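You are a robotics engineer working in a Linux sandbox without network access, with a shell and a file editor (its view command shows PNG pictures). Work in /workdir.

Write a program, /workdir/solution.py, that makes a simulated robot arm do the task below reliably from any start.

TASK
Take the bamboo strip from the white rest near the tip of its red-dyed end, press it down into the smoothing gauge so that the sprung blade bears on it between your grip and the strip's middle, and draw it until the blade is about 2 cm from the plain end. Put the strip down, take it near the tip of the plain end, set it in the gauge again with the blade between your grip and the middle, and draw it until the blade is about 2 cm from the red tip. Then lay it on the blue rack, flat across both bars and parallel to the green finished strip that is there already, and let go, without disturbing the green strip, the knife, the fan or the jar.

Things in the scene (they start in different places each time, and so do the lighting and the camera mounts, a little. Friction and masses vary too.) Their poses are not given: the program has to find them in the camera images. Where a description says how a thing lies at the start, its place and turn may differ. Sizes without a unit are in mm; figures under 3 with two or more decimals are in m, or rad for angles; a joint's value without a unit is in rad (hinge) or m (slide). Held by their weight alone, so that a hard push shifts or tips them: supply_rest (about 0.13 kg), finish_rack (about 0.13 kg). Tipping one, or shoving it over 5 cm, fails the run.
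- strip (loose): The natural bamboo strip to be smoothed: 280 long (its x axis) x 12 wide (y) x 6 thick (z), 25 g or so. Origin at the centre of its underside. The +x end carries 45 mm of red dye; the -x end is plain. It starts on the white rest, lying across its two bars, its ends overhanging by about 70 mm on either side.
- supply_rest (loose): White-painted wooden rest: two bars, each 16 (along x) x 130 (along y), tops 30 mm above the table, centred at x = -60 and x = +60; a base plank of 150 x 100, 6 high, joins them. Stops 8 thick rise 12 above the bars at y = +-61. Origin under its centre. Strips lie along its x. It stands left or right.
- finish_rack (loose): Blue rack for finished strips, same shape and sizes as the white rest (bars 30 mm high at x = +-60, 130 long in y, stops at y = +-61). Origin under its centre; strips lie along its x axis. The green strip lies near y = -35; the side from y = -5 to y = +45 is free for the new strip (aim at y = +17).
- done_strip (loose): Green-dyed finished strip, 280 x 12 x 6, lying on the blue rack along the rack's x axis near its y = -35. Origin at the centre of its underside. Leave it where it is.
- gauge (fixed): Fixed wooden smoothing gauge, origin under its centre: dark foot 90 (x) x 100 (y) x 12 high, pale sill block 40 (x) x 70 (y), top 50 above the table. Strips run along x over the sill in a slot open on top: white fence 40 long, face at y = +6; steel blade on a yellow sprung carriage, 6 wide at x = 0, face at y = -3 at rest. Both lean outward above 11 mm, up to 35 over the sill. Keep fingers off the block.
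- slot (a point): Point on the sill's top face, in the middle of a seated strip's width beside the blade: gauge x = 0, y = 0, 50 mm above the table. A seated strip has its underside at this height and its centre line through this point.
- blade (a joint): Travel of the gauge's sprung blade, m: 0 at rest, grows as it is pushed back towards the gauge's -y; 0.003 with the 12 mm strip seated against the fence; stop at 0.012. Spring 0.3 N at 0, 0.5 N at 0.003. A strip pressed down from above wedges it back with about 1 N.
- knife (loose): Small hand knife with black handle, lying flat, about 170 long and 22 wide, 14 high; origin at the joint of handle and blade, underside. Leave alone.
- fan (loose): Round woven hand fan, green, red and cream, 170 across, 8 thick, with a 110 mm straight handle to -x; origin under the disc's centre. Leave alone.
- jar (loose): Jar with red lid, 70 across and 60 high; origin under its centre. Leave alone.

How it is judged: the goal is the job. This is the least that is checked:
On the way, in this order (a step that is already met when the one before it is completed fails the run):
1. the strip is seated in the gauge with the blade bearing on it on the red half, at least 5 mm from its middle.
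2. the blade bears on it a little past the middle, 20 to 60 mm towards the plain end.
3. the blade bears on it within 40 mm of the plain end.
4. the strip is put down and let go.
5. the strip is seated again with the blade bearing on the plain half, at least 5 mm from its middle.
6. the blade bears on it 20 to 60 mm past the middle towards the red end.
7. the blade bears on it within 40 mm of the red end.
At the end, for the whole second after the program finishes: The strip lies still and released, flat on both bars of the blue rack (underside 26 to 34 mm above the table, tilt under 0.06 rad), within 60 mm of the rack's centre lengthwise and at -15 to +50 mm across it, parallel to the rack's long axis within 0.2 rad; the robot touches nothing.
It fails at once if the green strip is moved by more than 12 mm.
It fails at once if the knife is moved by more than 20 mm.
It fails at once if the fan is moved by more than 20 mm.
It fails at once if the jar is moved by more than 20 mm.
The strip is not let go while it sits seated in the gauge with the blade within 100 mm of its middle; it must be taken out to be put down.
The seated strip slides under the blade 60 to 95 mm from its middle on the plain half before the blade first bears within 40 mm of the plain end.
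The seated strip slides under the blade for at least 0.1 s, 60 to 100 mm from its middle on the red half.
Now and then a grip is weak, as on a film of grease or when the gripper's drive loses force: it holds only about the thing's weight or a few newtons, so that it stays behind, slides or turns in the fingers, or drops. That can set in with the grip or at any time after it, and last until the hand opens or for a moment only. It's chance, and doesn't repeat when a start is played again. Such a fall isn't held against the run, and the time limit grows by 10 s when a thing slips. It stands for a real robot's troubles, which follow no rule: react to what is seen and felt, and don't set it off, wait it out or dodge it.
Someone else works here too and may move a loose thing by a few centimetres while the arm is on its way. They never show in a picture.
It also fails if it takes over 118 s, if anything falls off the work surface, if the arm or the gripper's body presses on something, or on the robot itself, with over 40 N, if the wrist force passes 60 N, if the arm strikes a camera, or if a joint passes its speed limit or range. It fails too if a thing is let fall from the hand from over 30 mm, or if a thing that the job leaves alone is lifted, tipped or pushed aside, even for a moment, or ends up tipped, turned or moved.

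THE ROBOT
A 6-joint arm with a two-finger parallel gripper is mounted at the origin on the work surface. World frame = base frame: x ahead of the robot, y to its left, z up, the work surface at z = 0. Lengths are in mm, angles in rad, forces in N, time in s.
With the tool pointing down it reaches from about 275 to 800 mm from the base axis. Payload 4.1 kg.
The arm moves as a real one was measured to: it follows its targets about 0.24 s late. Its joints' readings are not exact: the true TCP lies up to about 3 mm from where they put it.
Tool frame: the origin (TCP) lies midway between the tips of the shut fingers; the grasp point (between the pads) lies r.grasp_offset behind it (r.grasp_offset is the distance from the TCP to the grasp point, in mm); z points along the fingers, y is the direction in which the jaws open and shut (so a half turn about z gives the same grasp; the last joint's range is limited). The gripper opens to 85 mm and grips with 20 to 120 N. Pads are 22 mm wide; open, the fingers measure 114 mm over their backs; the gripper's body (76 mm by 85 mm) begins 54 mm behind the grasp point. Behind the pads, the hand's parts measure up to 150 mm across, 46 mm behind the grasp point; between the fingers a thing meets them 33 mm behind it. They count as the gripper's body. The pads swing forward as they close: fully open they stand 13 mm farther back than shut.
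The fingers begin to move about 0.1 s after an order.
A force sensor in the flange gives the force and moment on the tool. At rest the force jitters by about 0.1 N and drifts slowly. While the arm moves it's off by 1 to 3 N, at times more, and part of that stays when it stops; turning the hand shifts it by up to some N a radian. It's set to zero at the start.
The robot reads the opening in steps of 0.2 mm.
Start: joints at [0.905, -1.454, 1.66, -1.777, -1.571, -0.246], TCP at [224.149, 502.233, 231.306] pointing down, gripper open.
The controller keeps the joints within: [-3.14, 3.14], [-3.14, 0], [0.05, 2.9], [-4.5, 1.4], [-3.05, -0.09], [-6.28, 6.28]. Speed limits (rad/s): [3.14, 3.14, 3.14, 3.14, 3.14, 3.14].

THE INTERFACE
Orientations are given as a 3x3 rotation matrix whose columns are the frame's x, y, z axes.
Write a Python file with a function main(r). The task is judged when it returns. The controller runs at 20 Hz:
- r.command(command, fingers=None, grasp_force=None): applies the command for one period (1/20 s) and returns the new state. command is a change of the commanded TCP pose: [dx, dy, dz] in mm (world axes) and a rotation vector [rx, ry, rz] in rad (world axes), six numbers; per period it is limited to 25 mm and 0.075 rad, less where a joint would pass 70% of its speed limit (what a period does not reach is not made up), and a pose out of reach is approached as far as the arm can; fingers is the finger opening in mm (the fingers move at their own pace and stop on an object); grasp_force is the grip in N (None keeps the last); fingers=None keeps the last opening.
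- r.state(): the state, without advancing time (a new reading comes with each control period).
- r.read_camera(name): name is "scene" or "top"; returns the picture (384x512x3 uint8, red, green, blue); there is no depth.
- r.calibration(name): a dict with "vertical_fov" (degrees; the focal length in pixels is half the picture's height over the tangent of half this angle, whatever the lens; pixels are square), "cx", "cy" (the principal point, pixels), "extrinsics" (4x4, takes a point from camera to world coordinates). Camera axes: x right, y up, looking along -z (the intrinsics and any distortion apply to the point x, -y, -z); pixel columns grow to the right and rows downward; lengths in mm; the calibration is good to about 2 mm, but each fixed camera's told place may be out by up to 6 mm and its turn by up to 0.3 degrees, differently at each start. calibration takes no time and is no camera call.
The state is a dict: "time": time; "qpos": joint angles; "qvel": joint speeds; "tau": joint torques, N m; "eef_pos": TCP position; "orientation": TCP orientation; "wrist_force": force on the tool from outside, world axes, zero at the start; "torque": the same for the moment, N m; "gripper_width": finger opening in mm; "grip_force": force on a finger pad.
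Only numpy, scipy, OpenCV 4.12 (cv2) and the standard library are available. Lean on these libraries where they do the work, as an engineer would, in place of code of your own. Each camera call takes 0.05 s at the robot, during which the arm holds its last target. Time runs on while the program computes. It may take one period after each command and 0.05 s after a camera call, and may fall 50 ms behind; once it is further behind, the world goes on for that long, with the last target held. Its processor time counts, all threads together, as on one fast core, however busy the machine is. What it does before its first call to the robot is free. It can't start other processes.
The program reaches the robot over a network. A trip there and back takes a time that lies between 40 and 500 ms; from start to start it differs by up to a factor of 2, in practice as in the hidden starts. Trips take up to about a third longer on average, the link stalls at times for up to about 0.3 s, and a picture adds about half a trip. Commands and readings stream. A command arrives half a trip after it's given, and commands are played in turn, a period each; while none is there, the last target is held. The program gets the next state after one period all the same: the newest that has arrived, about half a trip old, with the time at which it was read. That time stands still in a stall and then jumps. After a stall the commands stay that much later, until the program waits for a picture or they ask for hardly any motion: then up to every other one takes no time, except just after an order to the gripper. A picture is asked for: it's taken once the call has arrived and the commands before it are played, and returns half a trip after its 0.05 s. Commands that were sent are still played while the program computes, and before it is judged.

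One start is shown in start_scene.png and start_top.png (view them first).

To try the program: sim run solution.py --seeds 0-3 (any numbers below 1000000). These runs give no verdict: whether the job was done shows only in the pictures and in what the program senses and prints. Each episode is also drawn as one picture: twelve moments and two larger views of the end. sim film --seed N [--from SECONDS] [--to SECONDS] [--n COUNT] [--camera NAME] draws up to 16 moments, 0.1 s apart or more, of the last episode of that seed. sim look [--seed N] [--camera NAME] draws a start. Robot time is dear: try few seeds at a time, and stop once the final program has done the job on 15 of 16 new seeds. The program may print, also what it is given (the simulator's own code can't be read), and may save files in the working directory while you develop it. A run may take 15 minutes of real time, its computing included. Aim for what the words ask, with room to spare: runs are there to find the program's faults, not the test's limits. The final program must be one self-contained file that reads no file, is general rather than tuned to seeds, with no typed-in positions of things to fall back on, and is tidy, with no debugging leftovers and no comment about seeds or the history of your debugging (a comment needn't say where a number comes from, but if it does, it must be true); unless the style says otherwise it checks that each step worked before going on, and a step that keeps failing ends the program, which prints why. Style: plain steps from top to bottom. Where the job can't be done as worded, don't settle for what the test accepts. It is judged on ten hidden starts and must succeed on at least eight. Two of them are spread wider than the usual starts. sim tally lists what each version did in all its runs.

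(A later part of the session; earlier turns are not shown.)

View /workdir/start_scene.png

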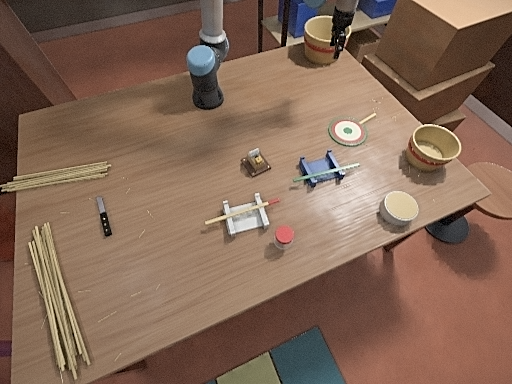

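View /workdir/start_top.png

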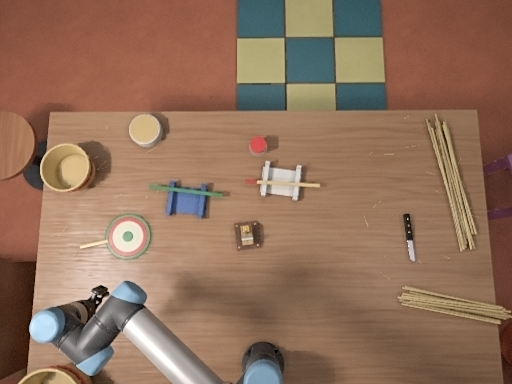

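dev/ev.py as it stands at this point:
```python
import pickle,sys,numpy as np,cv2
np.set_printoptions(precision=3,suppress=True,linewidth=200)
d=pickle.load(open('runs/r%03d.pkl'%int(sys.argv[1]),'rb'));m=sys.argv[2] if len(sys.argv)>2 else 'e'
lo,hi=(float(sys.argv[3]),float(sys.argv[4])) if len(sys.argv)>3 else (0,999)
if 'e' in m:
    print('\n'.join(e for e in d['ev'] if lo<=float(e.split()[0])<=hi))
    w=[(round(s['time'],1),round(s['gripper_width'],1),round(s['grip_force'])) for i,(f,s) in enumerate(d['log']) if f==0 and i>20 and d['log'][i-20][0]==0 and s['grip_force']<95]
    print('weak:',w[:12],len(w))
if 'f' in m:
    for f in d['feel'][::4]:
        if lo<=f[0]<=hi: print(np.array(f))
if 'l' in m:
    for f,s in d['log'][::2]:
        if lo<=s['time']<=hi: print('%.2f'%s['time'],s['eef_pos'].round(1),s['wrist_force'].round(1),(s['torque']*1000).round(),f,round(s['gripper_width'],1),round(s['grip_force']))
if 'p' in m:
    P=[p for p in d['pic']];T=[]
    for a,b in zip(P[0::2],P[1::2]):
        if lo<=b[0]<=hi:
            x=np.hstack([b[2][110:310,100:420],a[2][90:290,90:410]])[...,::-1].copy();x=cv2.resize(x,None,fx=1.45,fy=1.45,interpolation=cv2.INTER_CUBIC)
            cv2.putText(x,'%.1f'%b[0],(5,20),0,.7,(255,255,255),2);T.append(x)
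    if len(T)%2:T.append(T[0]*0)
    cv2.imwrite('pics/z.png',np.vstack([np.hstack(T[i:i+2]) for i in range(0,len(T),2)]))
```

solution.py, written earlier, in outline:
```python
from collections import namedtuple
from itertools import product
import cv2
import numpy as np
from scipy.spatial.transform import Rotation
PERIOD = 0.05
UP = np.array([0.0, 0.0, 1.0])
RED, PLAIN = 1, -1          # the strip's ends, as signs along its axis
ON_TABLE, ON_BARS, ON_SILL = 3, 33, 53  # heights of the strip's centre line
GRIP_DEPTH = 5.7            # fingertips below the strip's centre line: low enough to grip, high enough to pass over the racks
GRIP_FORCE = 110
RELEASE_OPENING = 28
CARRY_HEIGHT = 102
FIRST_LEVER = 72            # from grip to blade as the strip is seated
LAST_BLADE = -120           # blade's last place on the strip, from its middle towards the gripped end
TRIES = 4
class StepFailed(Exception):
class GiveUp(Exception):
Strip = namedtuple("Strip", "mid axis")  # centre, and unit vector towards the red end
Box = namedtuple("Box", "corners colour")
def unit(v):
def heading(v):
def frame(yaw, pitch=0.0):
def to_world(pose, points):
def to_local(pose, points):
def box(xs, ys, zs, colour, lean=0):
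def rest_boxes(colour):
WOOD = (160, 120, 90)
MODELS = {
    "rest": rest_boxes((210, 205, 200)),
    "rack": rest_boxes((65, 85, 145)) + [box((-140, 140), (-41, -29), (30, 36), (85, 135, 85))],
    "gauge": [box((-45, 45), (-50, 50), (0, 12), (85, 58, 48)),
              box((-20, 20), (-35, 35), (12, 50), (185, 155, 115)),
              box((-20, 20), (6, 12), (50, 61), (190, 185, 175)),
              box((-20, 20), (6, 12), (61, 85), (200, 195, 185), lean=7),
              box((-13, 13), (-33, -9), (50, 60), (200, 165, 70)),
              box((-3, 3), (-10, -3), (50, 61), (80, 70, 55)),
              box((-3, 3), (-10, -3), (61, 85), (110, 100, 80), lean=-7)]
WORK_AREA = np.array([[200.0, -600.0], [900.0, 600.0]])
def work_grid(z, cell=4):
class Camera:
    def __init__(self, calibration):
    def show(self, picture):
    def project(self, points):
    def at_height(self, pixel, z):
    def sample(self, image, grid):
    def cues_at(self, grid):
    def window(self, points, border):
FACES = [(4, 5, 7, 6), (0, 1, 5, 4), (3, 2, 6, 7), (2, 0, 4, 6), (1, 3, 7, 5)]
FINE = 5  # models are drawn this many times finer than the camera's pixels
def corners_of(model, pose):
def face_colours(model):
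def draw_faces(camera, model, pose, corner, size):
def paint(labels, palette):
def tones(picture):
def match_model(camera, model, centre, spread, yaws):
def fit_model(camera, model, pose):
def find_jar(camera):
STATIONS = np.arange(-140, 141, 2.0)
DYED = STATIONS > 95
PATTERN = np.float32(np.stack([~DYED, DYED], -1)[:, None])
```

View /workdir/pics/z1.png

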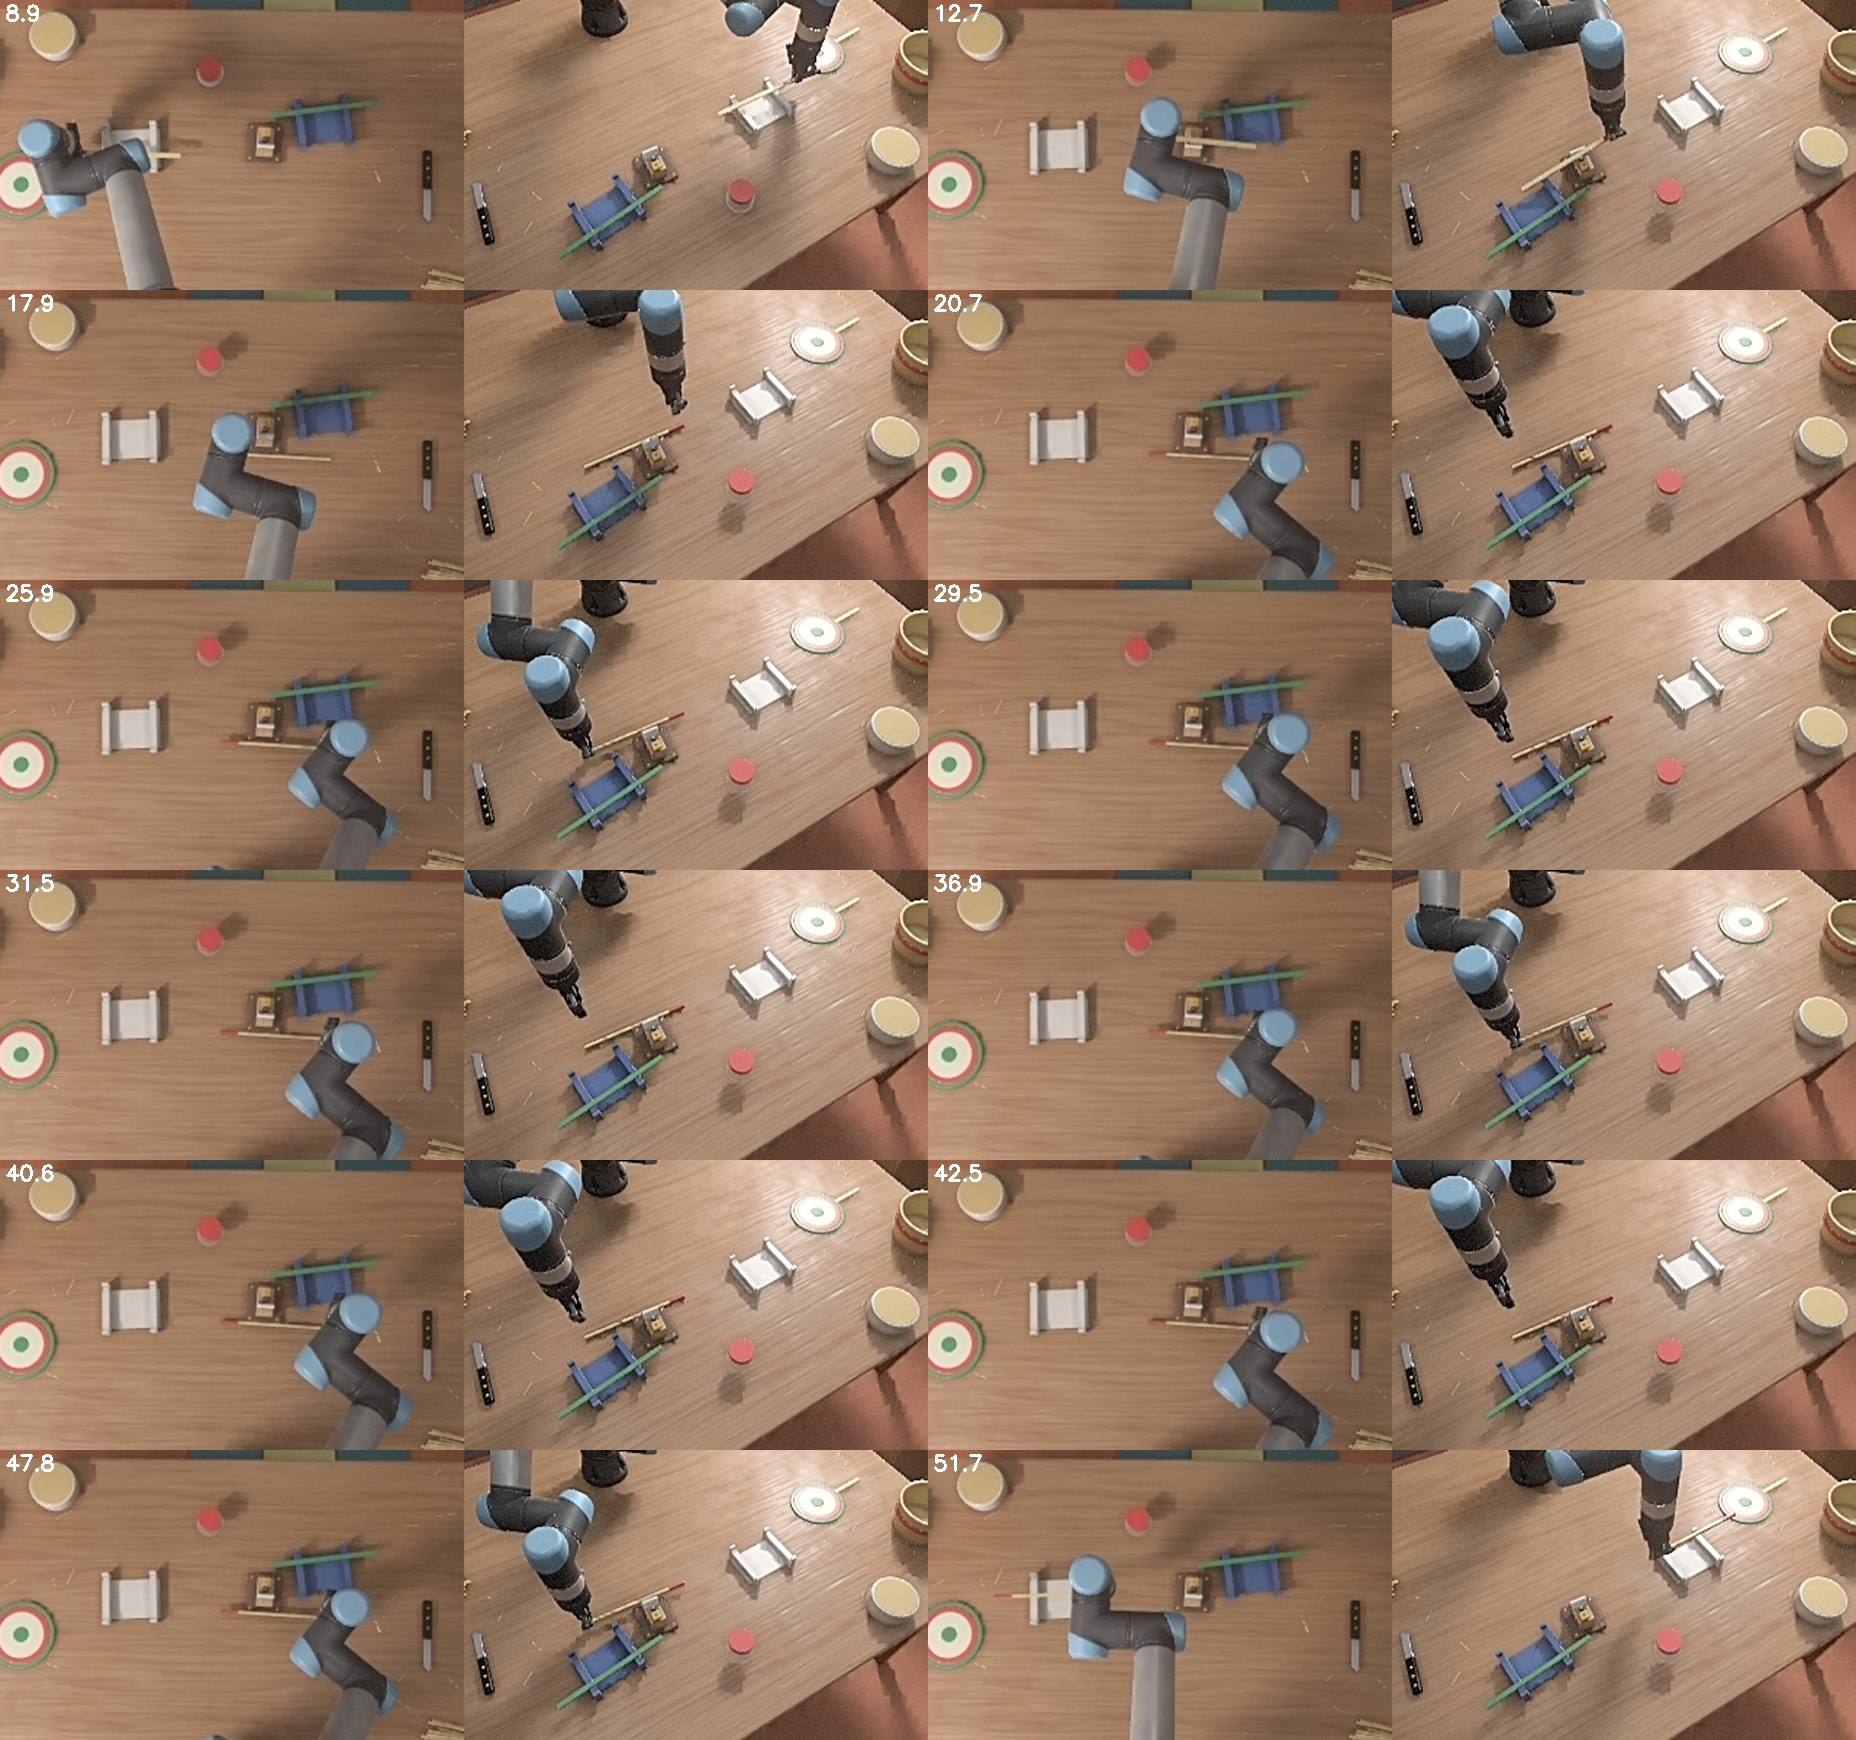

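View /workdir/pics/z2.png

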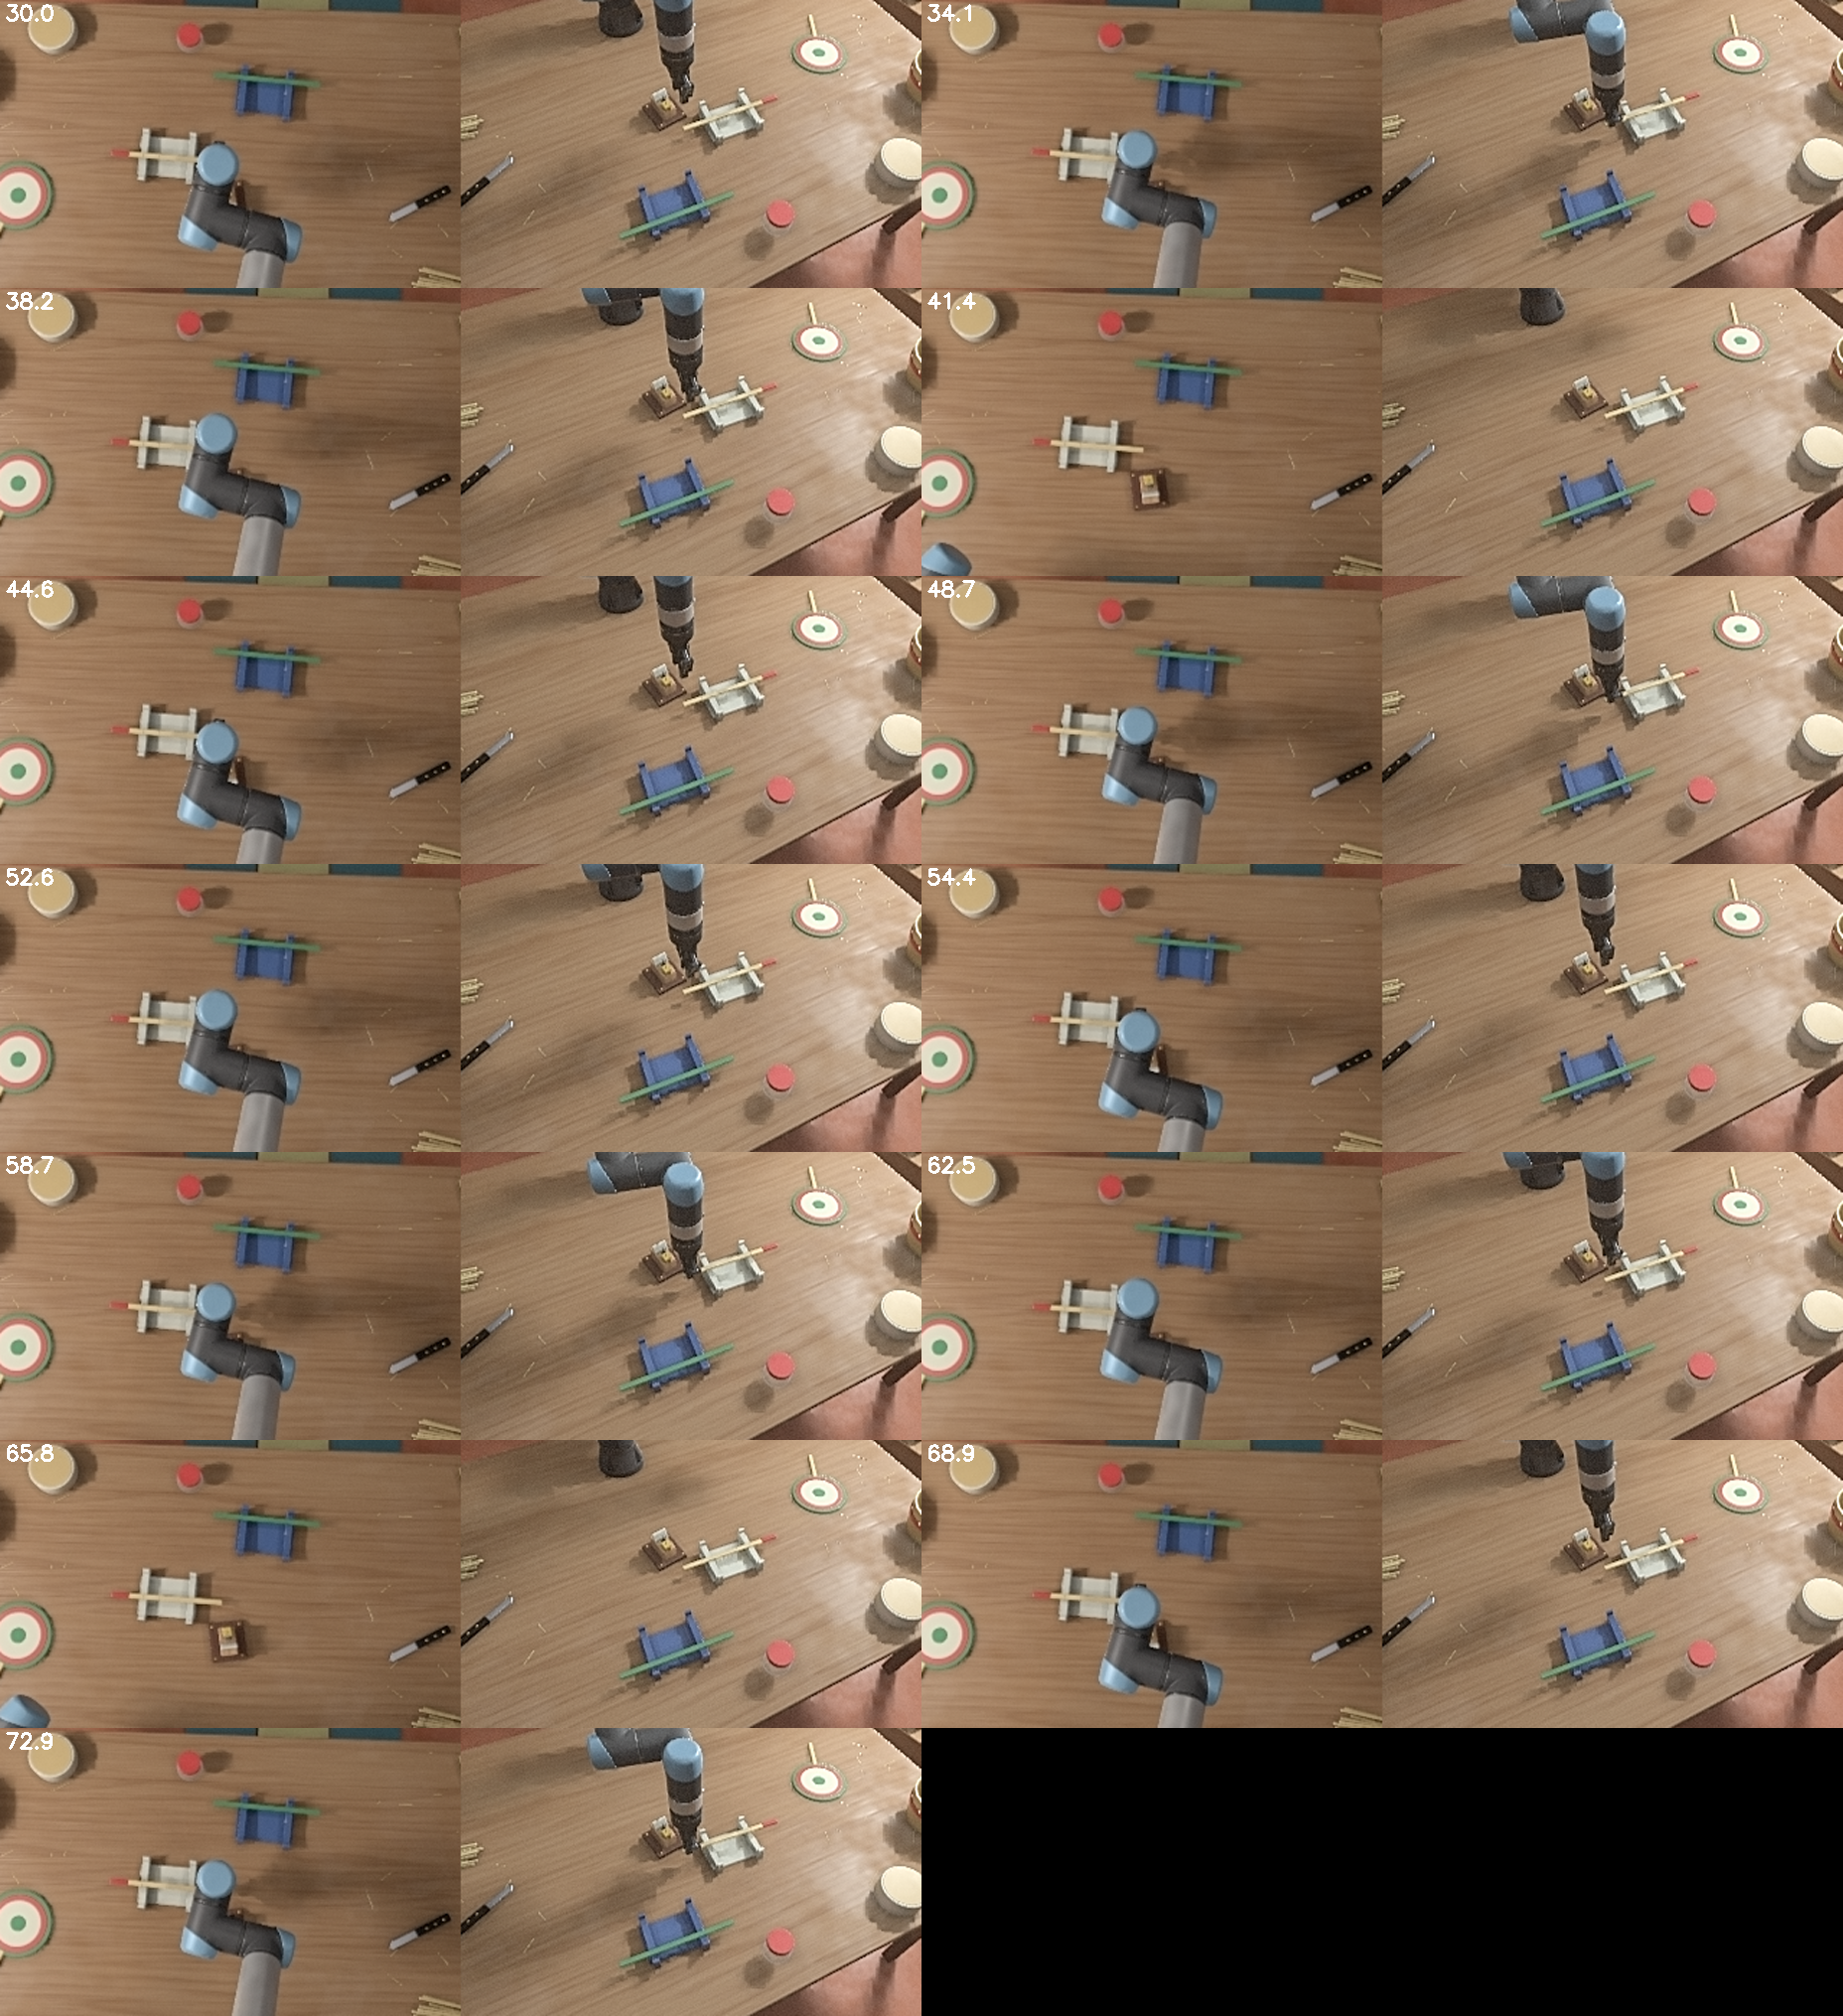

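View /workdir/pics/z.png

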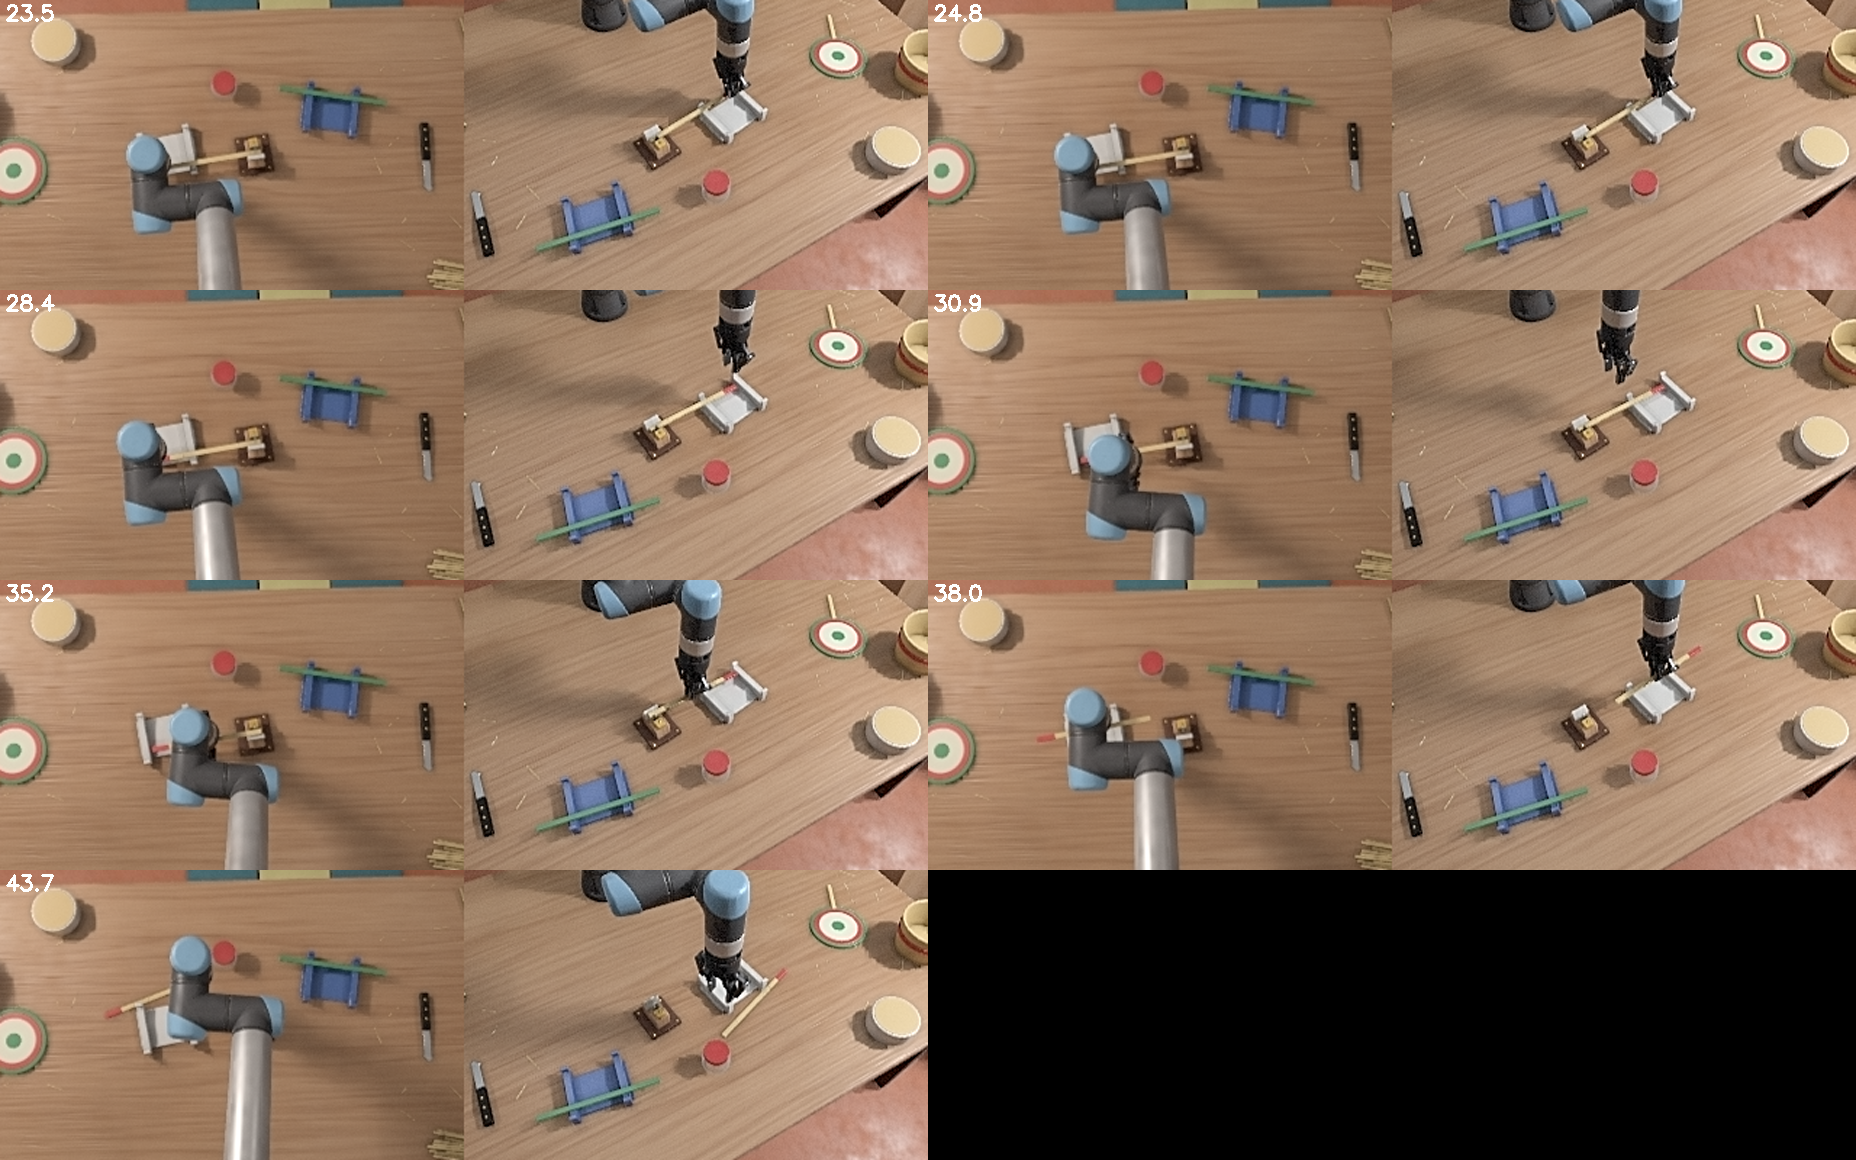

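```bash
cd /workdir; python3 dev/ev.py 7 l 45.5 49; python3 dev/ev.py 5 l 23 25; cat > dev/t11.py <<'E'
import sys;sys.path.insert(0,'.')
from solution import *
import pickle
d=pickle.load(open('runs/r000.pkl','rb'))
DH=[(162.5,0,np.pi/2),(0,-425,0),(0,-392.2,0),(133.3,0,np.pi/2),(99.7,0,-np.pi/2),(99.6,0,0)]
for f,s in d['log'][::400]:
    T=np.diag([-1,-1,1,1.]);P=[]
    for q,(dd,a,al) in zip(s['qpos'],DH):
        c,sn,ca,sa=np.cos(q),np.sin(q),np.cos(al),np.sin(al)
        T=T@[[c,-sn*ca,sn*sa,a*c],[sn,c*ca,-c*sa,a*sn],[0,sa,ca,dd],[0,0,0,1]];P.append(T[:3,3])
    print(np.round(P[2:]),s['eef_pos'].round())
E
python3 dev/t11.py
```

```text
45.55 [669.8  77.8  50.8] [-0.3  2.  -0.9] [ -4. -19. -23.] 44 44.0 0
45.62 [669.8  77.8  42.5] [-0.9  1.9 -0.1] [-13. -12. -22.] 44 44.0 0
45.77 [669.8  77.8  27.9] [-0.4  1.5  0.3] [-26.  -7. -23.] 44 44.0 0
45.86 [669.7  77.8  19.9] [-0.5  2.1 -1.1] [ -1. -14. -22.] 44 44.0 0
45.95 [669.7  77.8  13.9] [-0.3  1.8 -0.5] [-14. -10. -20.] 44 44.0 0
46.07 [669.6  77.8   9.2] [-0.4  1.5 -1. ] [  2. -14. -15.] 44 44.0 0
46.17 [669.6  77.8   7.2] [-0.4  1.6  0. ] [-12.  -6. -22.] 44 44.0 0
46.27 [669.6  77.8   5.9] [-0.5  2.6  0. ] [-15. -18. -29.] 44 44.0 0
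46.36 [669.6  77.8   5.1] [-0.2  2.2  0.3] [-15. -10. -23.] 44 44.0 0
46.46 [669.6  77.8   4.3] [-1.   1.6 -0.7] [  3. -15. -20.] 44 44.0 0
46.56 [669.6  77.8   3.5] [-0.2  1.9 -0.7] [ -1.  -9. -24.] 44 44.0 0
46.65 [669.6  77.8   2.8] [-0.4  1.7 -0.2] [ -9. -20. -30.] 0 44.0 0
46.76 [669.6  77.8   2.2] [-0.5  1.9 -0.3] [-10. -13. -25.] 0 44.0 0
46.88 [669.6  77.8   1.6] [-1.1  1.7 -1.1] [ -4. -19. -25.] 0 44.0 0
46.97 [669.6  77.8   1.3] [-0.5  1.6 -1.1] [  1. -28. -24.] 0 34.5 0
47.07 [670.4  77.9   1.9] [3.8 3.9 5.7] [  460. -1200.   -10.] 0 19.5 3
47.14 [670.6  77.9   2.2] [-0.2  3.6 14.6] [337.   4. -46.] 0 9.0 73
47.25 [670.6  77.9   2.4] [ 1.1  2.9 11.9] [ 314. -272.  -43.] 0 7.5 108
47.34 [670.6  77.9   2.4] [ 0.6  3.5 11.7] [ 313. -246.  -48.] 0 7.5 108
47.48 [670.6  77.9   2.4] [ 0.7  3.4 12.3] [ 310. -231.  -41.] 0 7.5 108
47.57 [670.6  77.9   2.4] [ 0.5  3.1 11.7] [ 310. -223.  -45.] 0 7.5 108
47.65 [670.6  77.9   2.4] [ 0.5  3.1 12.5] [ 310. -214.  -43.] 0 7.5 108
47.76 [670.6  77.9   2.4] [ 1.2  3.5 10.9] [ 300. -391.  -47.] 0 7.5 109
47.87 [670.2  77.8   2.6] [0.6 2.  1.1] [  18. -314.  -32.] 0 7.5 108
47.97 [669.6  77.8   3.8] [ 0.3  1.7 -0.9] [-40. -24. -13.] 0 7.3 108
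48.06 [669.5  77.8   6.7] [ 0.1  2.4 -0.7] [-38. -25. -21.] 0 7.3 108
48.12 [669.6  77.8   9.4] [-0.2  2.7 -1.2] [-42. -22. -19.] 0 7.3 108
48.27 [669.7  77.8  15. ] [-0.4  1.9 -0.8] [-29. -34. -21.] 0 7.3 108
23.07 [ 521.4 -251.2    7.3] [-2.3 -0.   0.7] [-12.  34. -47.] 44 44.0 0
23.14 [ 521.4 -251.2    6.4] [-2.2  0.1 -0.2] [ -9.  38. -40.] 44 44.0 0
23.27 [ 521.4 -251.2    5.3] [-1.9  0.   0.7] [-35.  31. -58.] 44 44.0 0
23.37 [ 521.4 -251.2    4.5] [-2.3  0.   0.2] [-30.  38. -59.] 44 44.0 0
23.47 [ 521.4 -251.2    3.7] [-1.8 -0.1  0.9] [-28.  26. -46.] 44 44.0 0
23.56 [ 521.4 -251.2    3. ] [-2.1 -0.1  0.4] [-11.  52. -52.] 0 44.0 0
23.67 [ 521.4 -251.2    2.3] [-2.2 -0.2  0.7] [-31.  23. -50.] 0 44.0 0
23.76 [ 521.4 -251.2    1.8] [-2.1 -0.2  0.6] [-24.  38. -53.] 0 44.0 0
23.86 [ 521.4 -251.2    1.4] [-2.3  0.3  0.4] [ -4.  32. -38.] 0 39.3 0
23.96 [ 521.6 -251.3    1.3] [0.9 0.9 3.7] [  80. -992.  -43.] 0 24.5 2
24.05 [ 522.1 -251.4    1.7] [ 2.1 -0.1  4.6] [  -51. -1005.   -30.] 0 10.8 2
24.17 [ 522.1 -251.5    1.9] [0.2 0.8 9.6] [ 249. -506.  -64.] 0 2.4 108
24.27 [ 522.1 -251.5    1.9] [-0.   1.2  9.7] [ 256. -471.  -65.] 0 2.4 108
24.37 [ 522.1 -251.5    1.9] [0.2 1.2 9.7] [ 273. -468.  -64.] 0 2.4 108
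24.47 [ 522.1 -251.5    1.9] [0.3 0.9 9.8] [ 271. -459.  -70.] 0 2.4 108
24.56 [ 522.1 -251.5    1.9] [0.  1.  9.7] [ 274. -460.  -63.] 0 2.4 108
24.67 [ 522.1 -251.5    1.9] [0.4 0.7 7.7] [ 114. -544.  -72.] 0 2.4 108
24.77 [ 521.6 -251.3    2.1] [-2.5  0.1 -0.3] [-11.  63. -48.] 0 2.4 107
24.87 [ 521.3 -251.2    4. ] [-1.5 -0.4 -0.8] [-58.  34. -48.] 0 2.4 107
24.97 [ 521.3 -251.2    7.6] [-1.3 -0.  -0.3] [-39.  41. -31.] 0 2.4 107
[[268. 341. 504.]
 [163. 423. 504.]
 [225. 502. 504.]
 [225. 502. 405.]] [224. 502. 231.]
[[513. -73. 374.]
 [532.  59. 374.]
 [630.  45. 374.]
 [630.  45. 274.]] [631.  46. 101.]
[[ 435. -233.  374.]
 [ 498. -115.  374.]
 [ 586. -162.  374.]
 [ 586. -162.  274.]] [ 586. -162.  101.]
```

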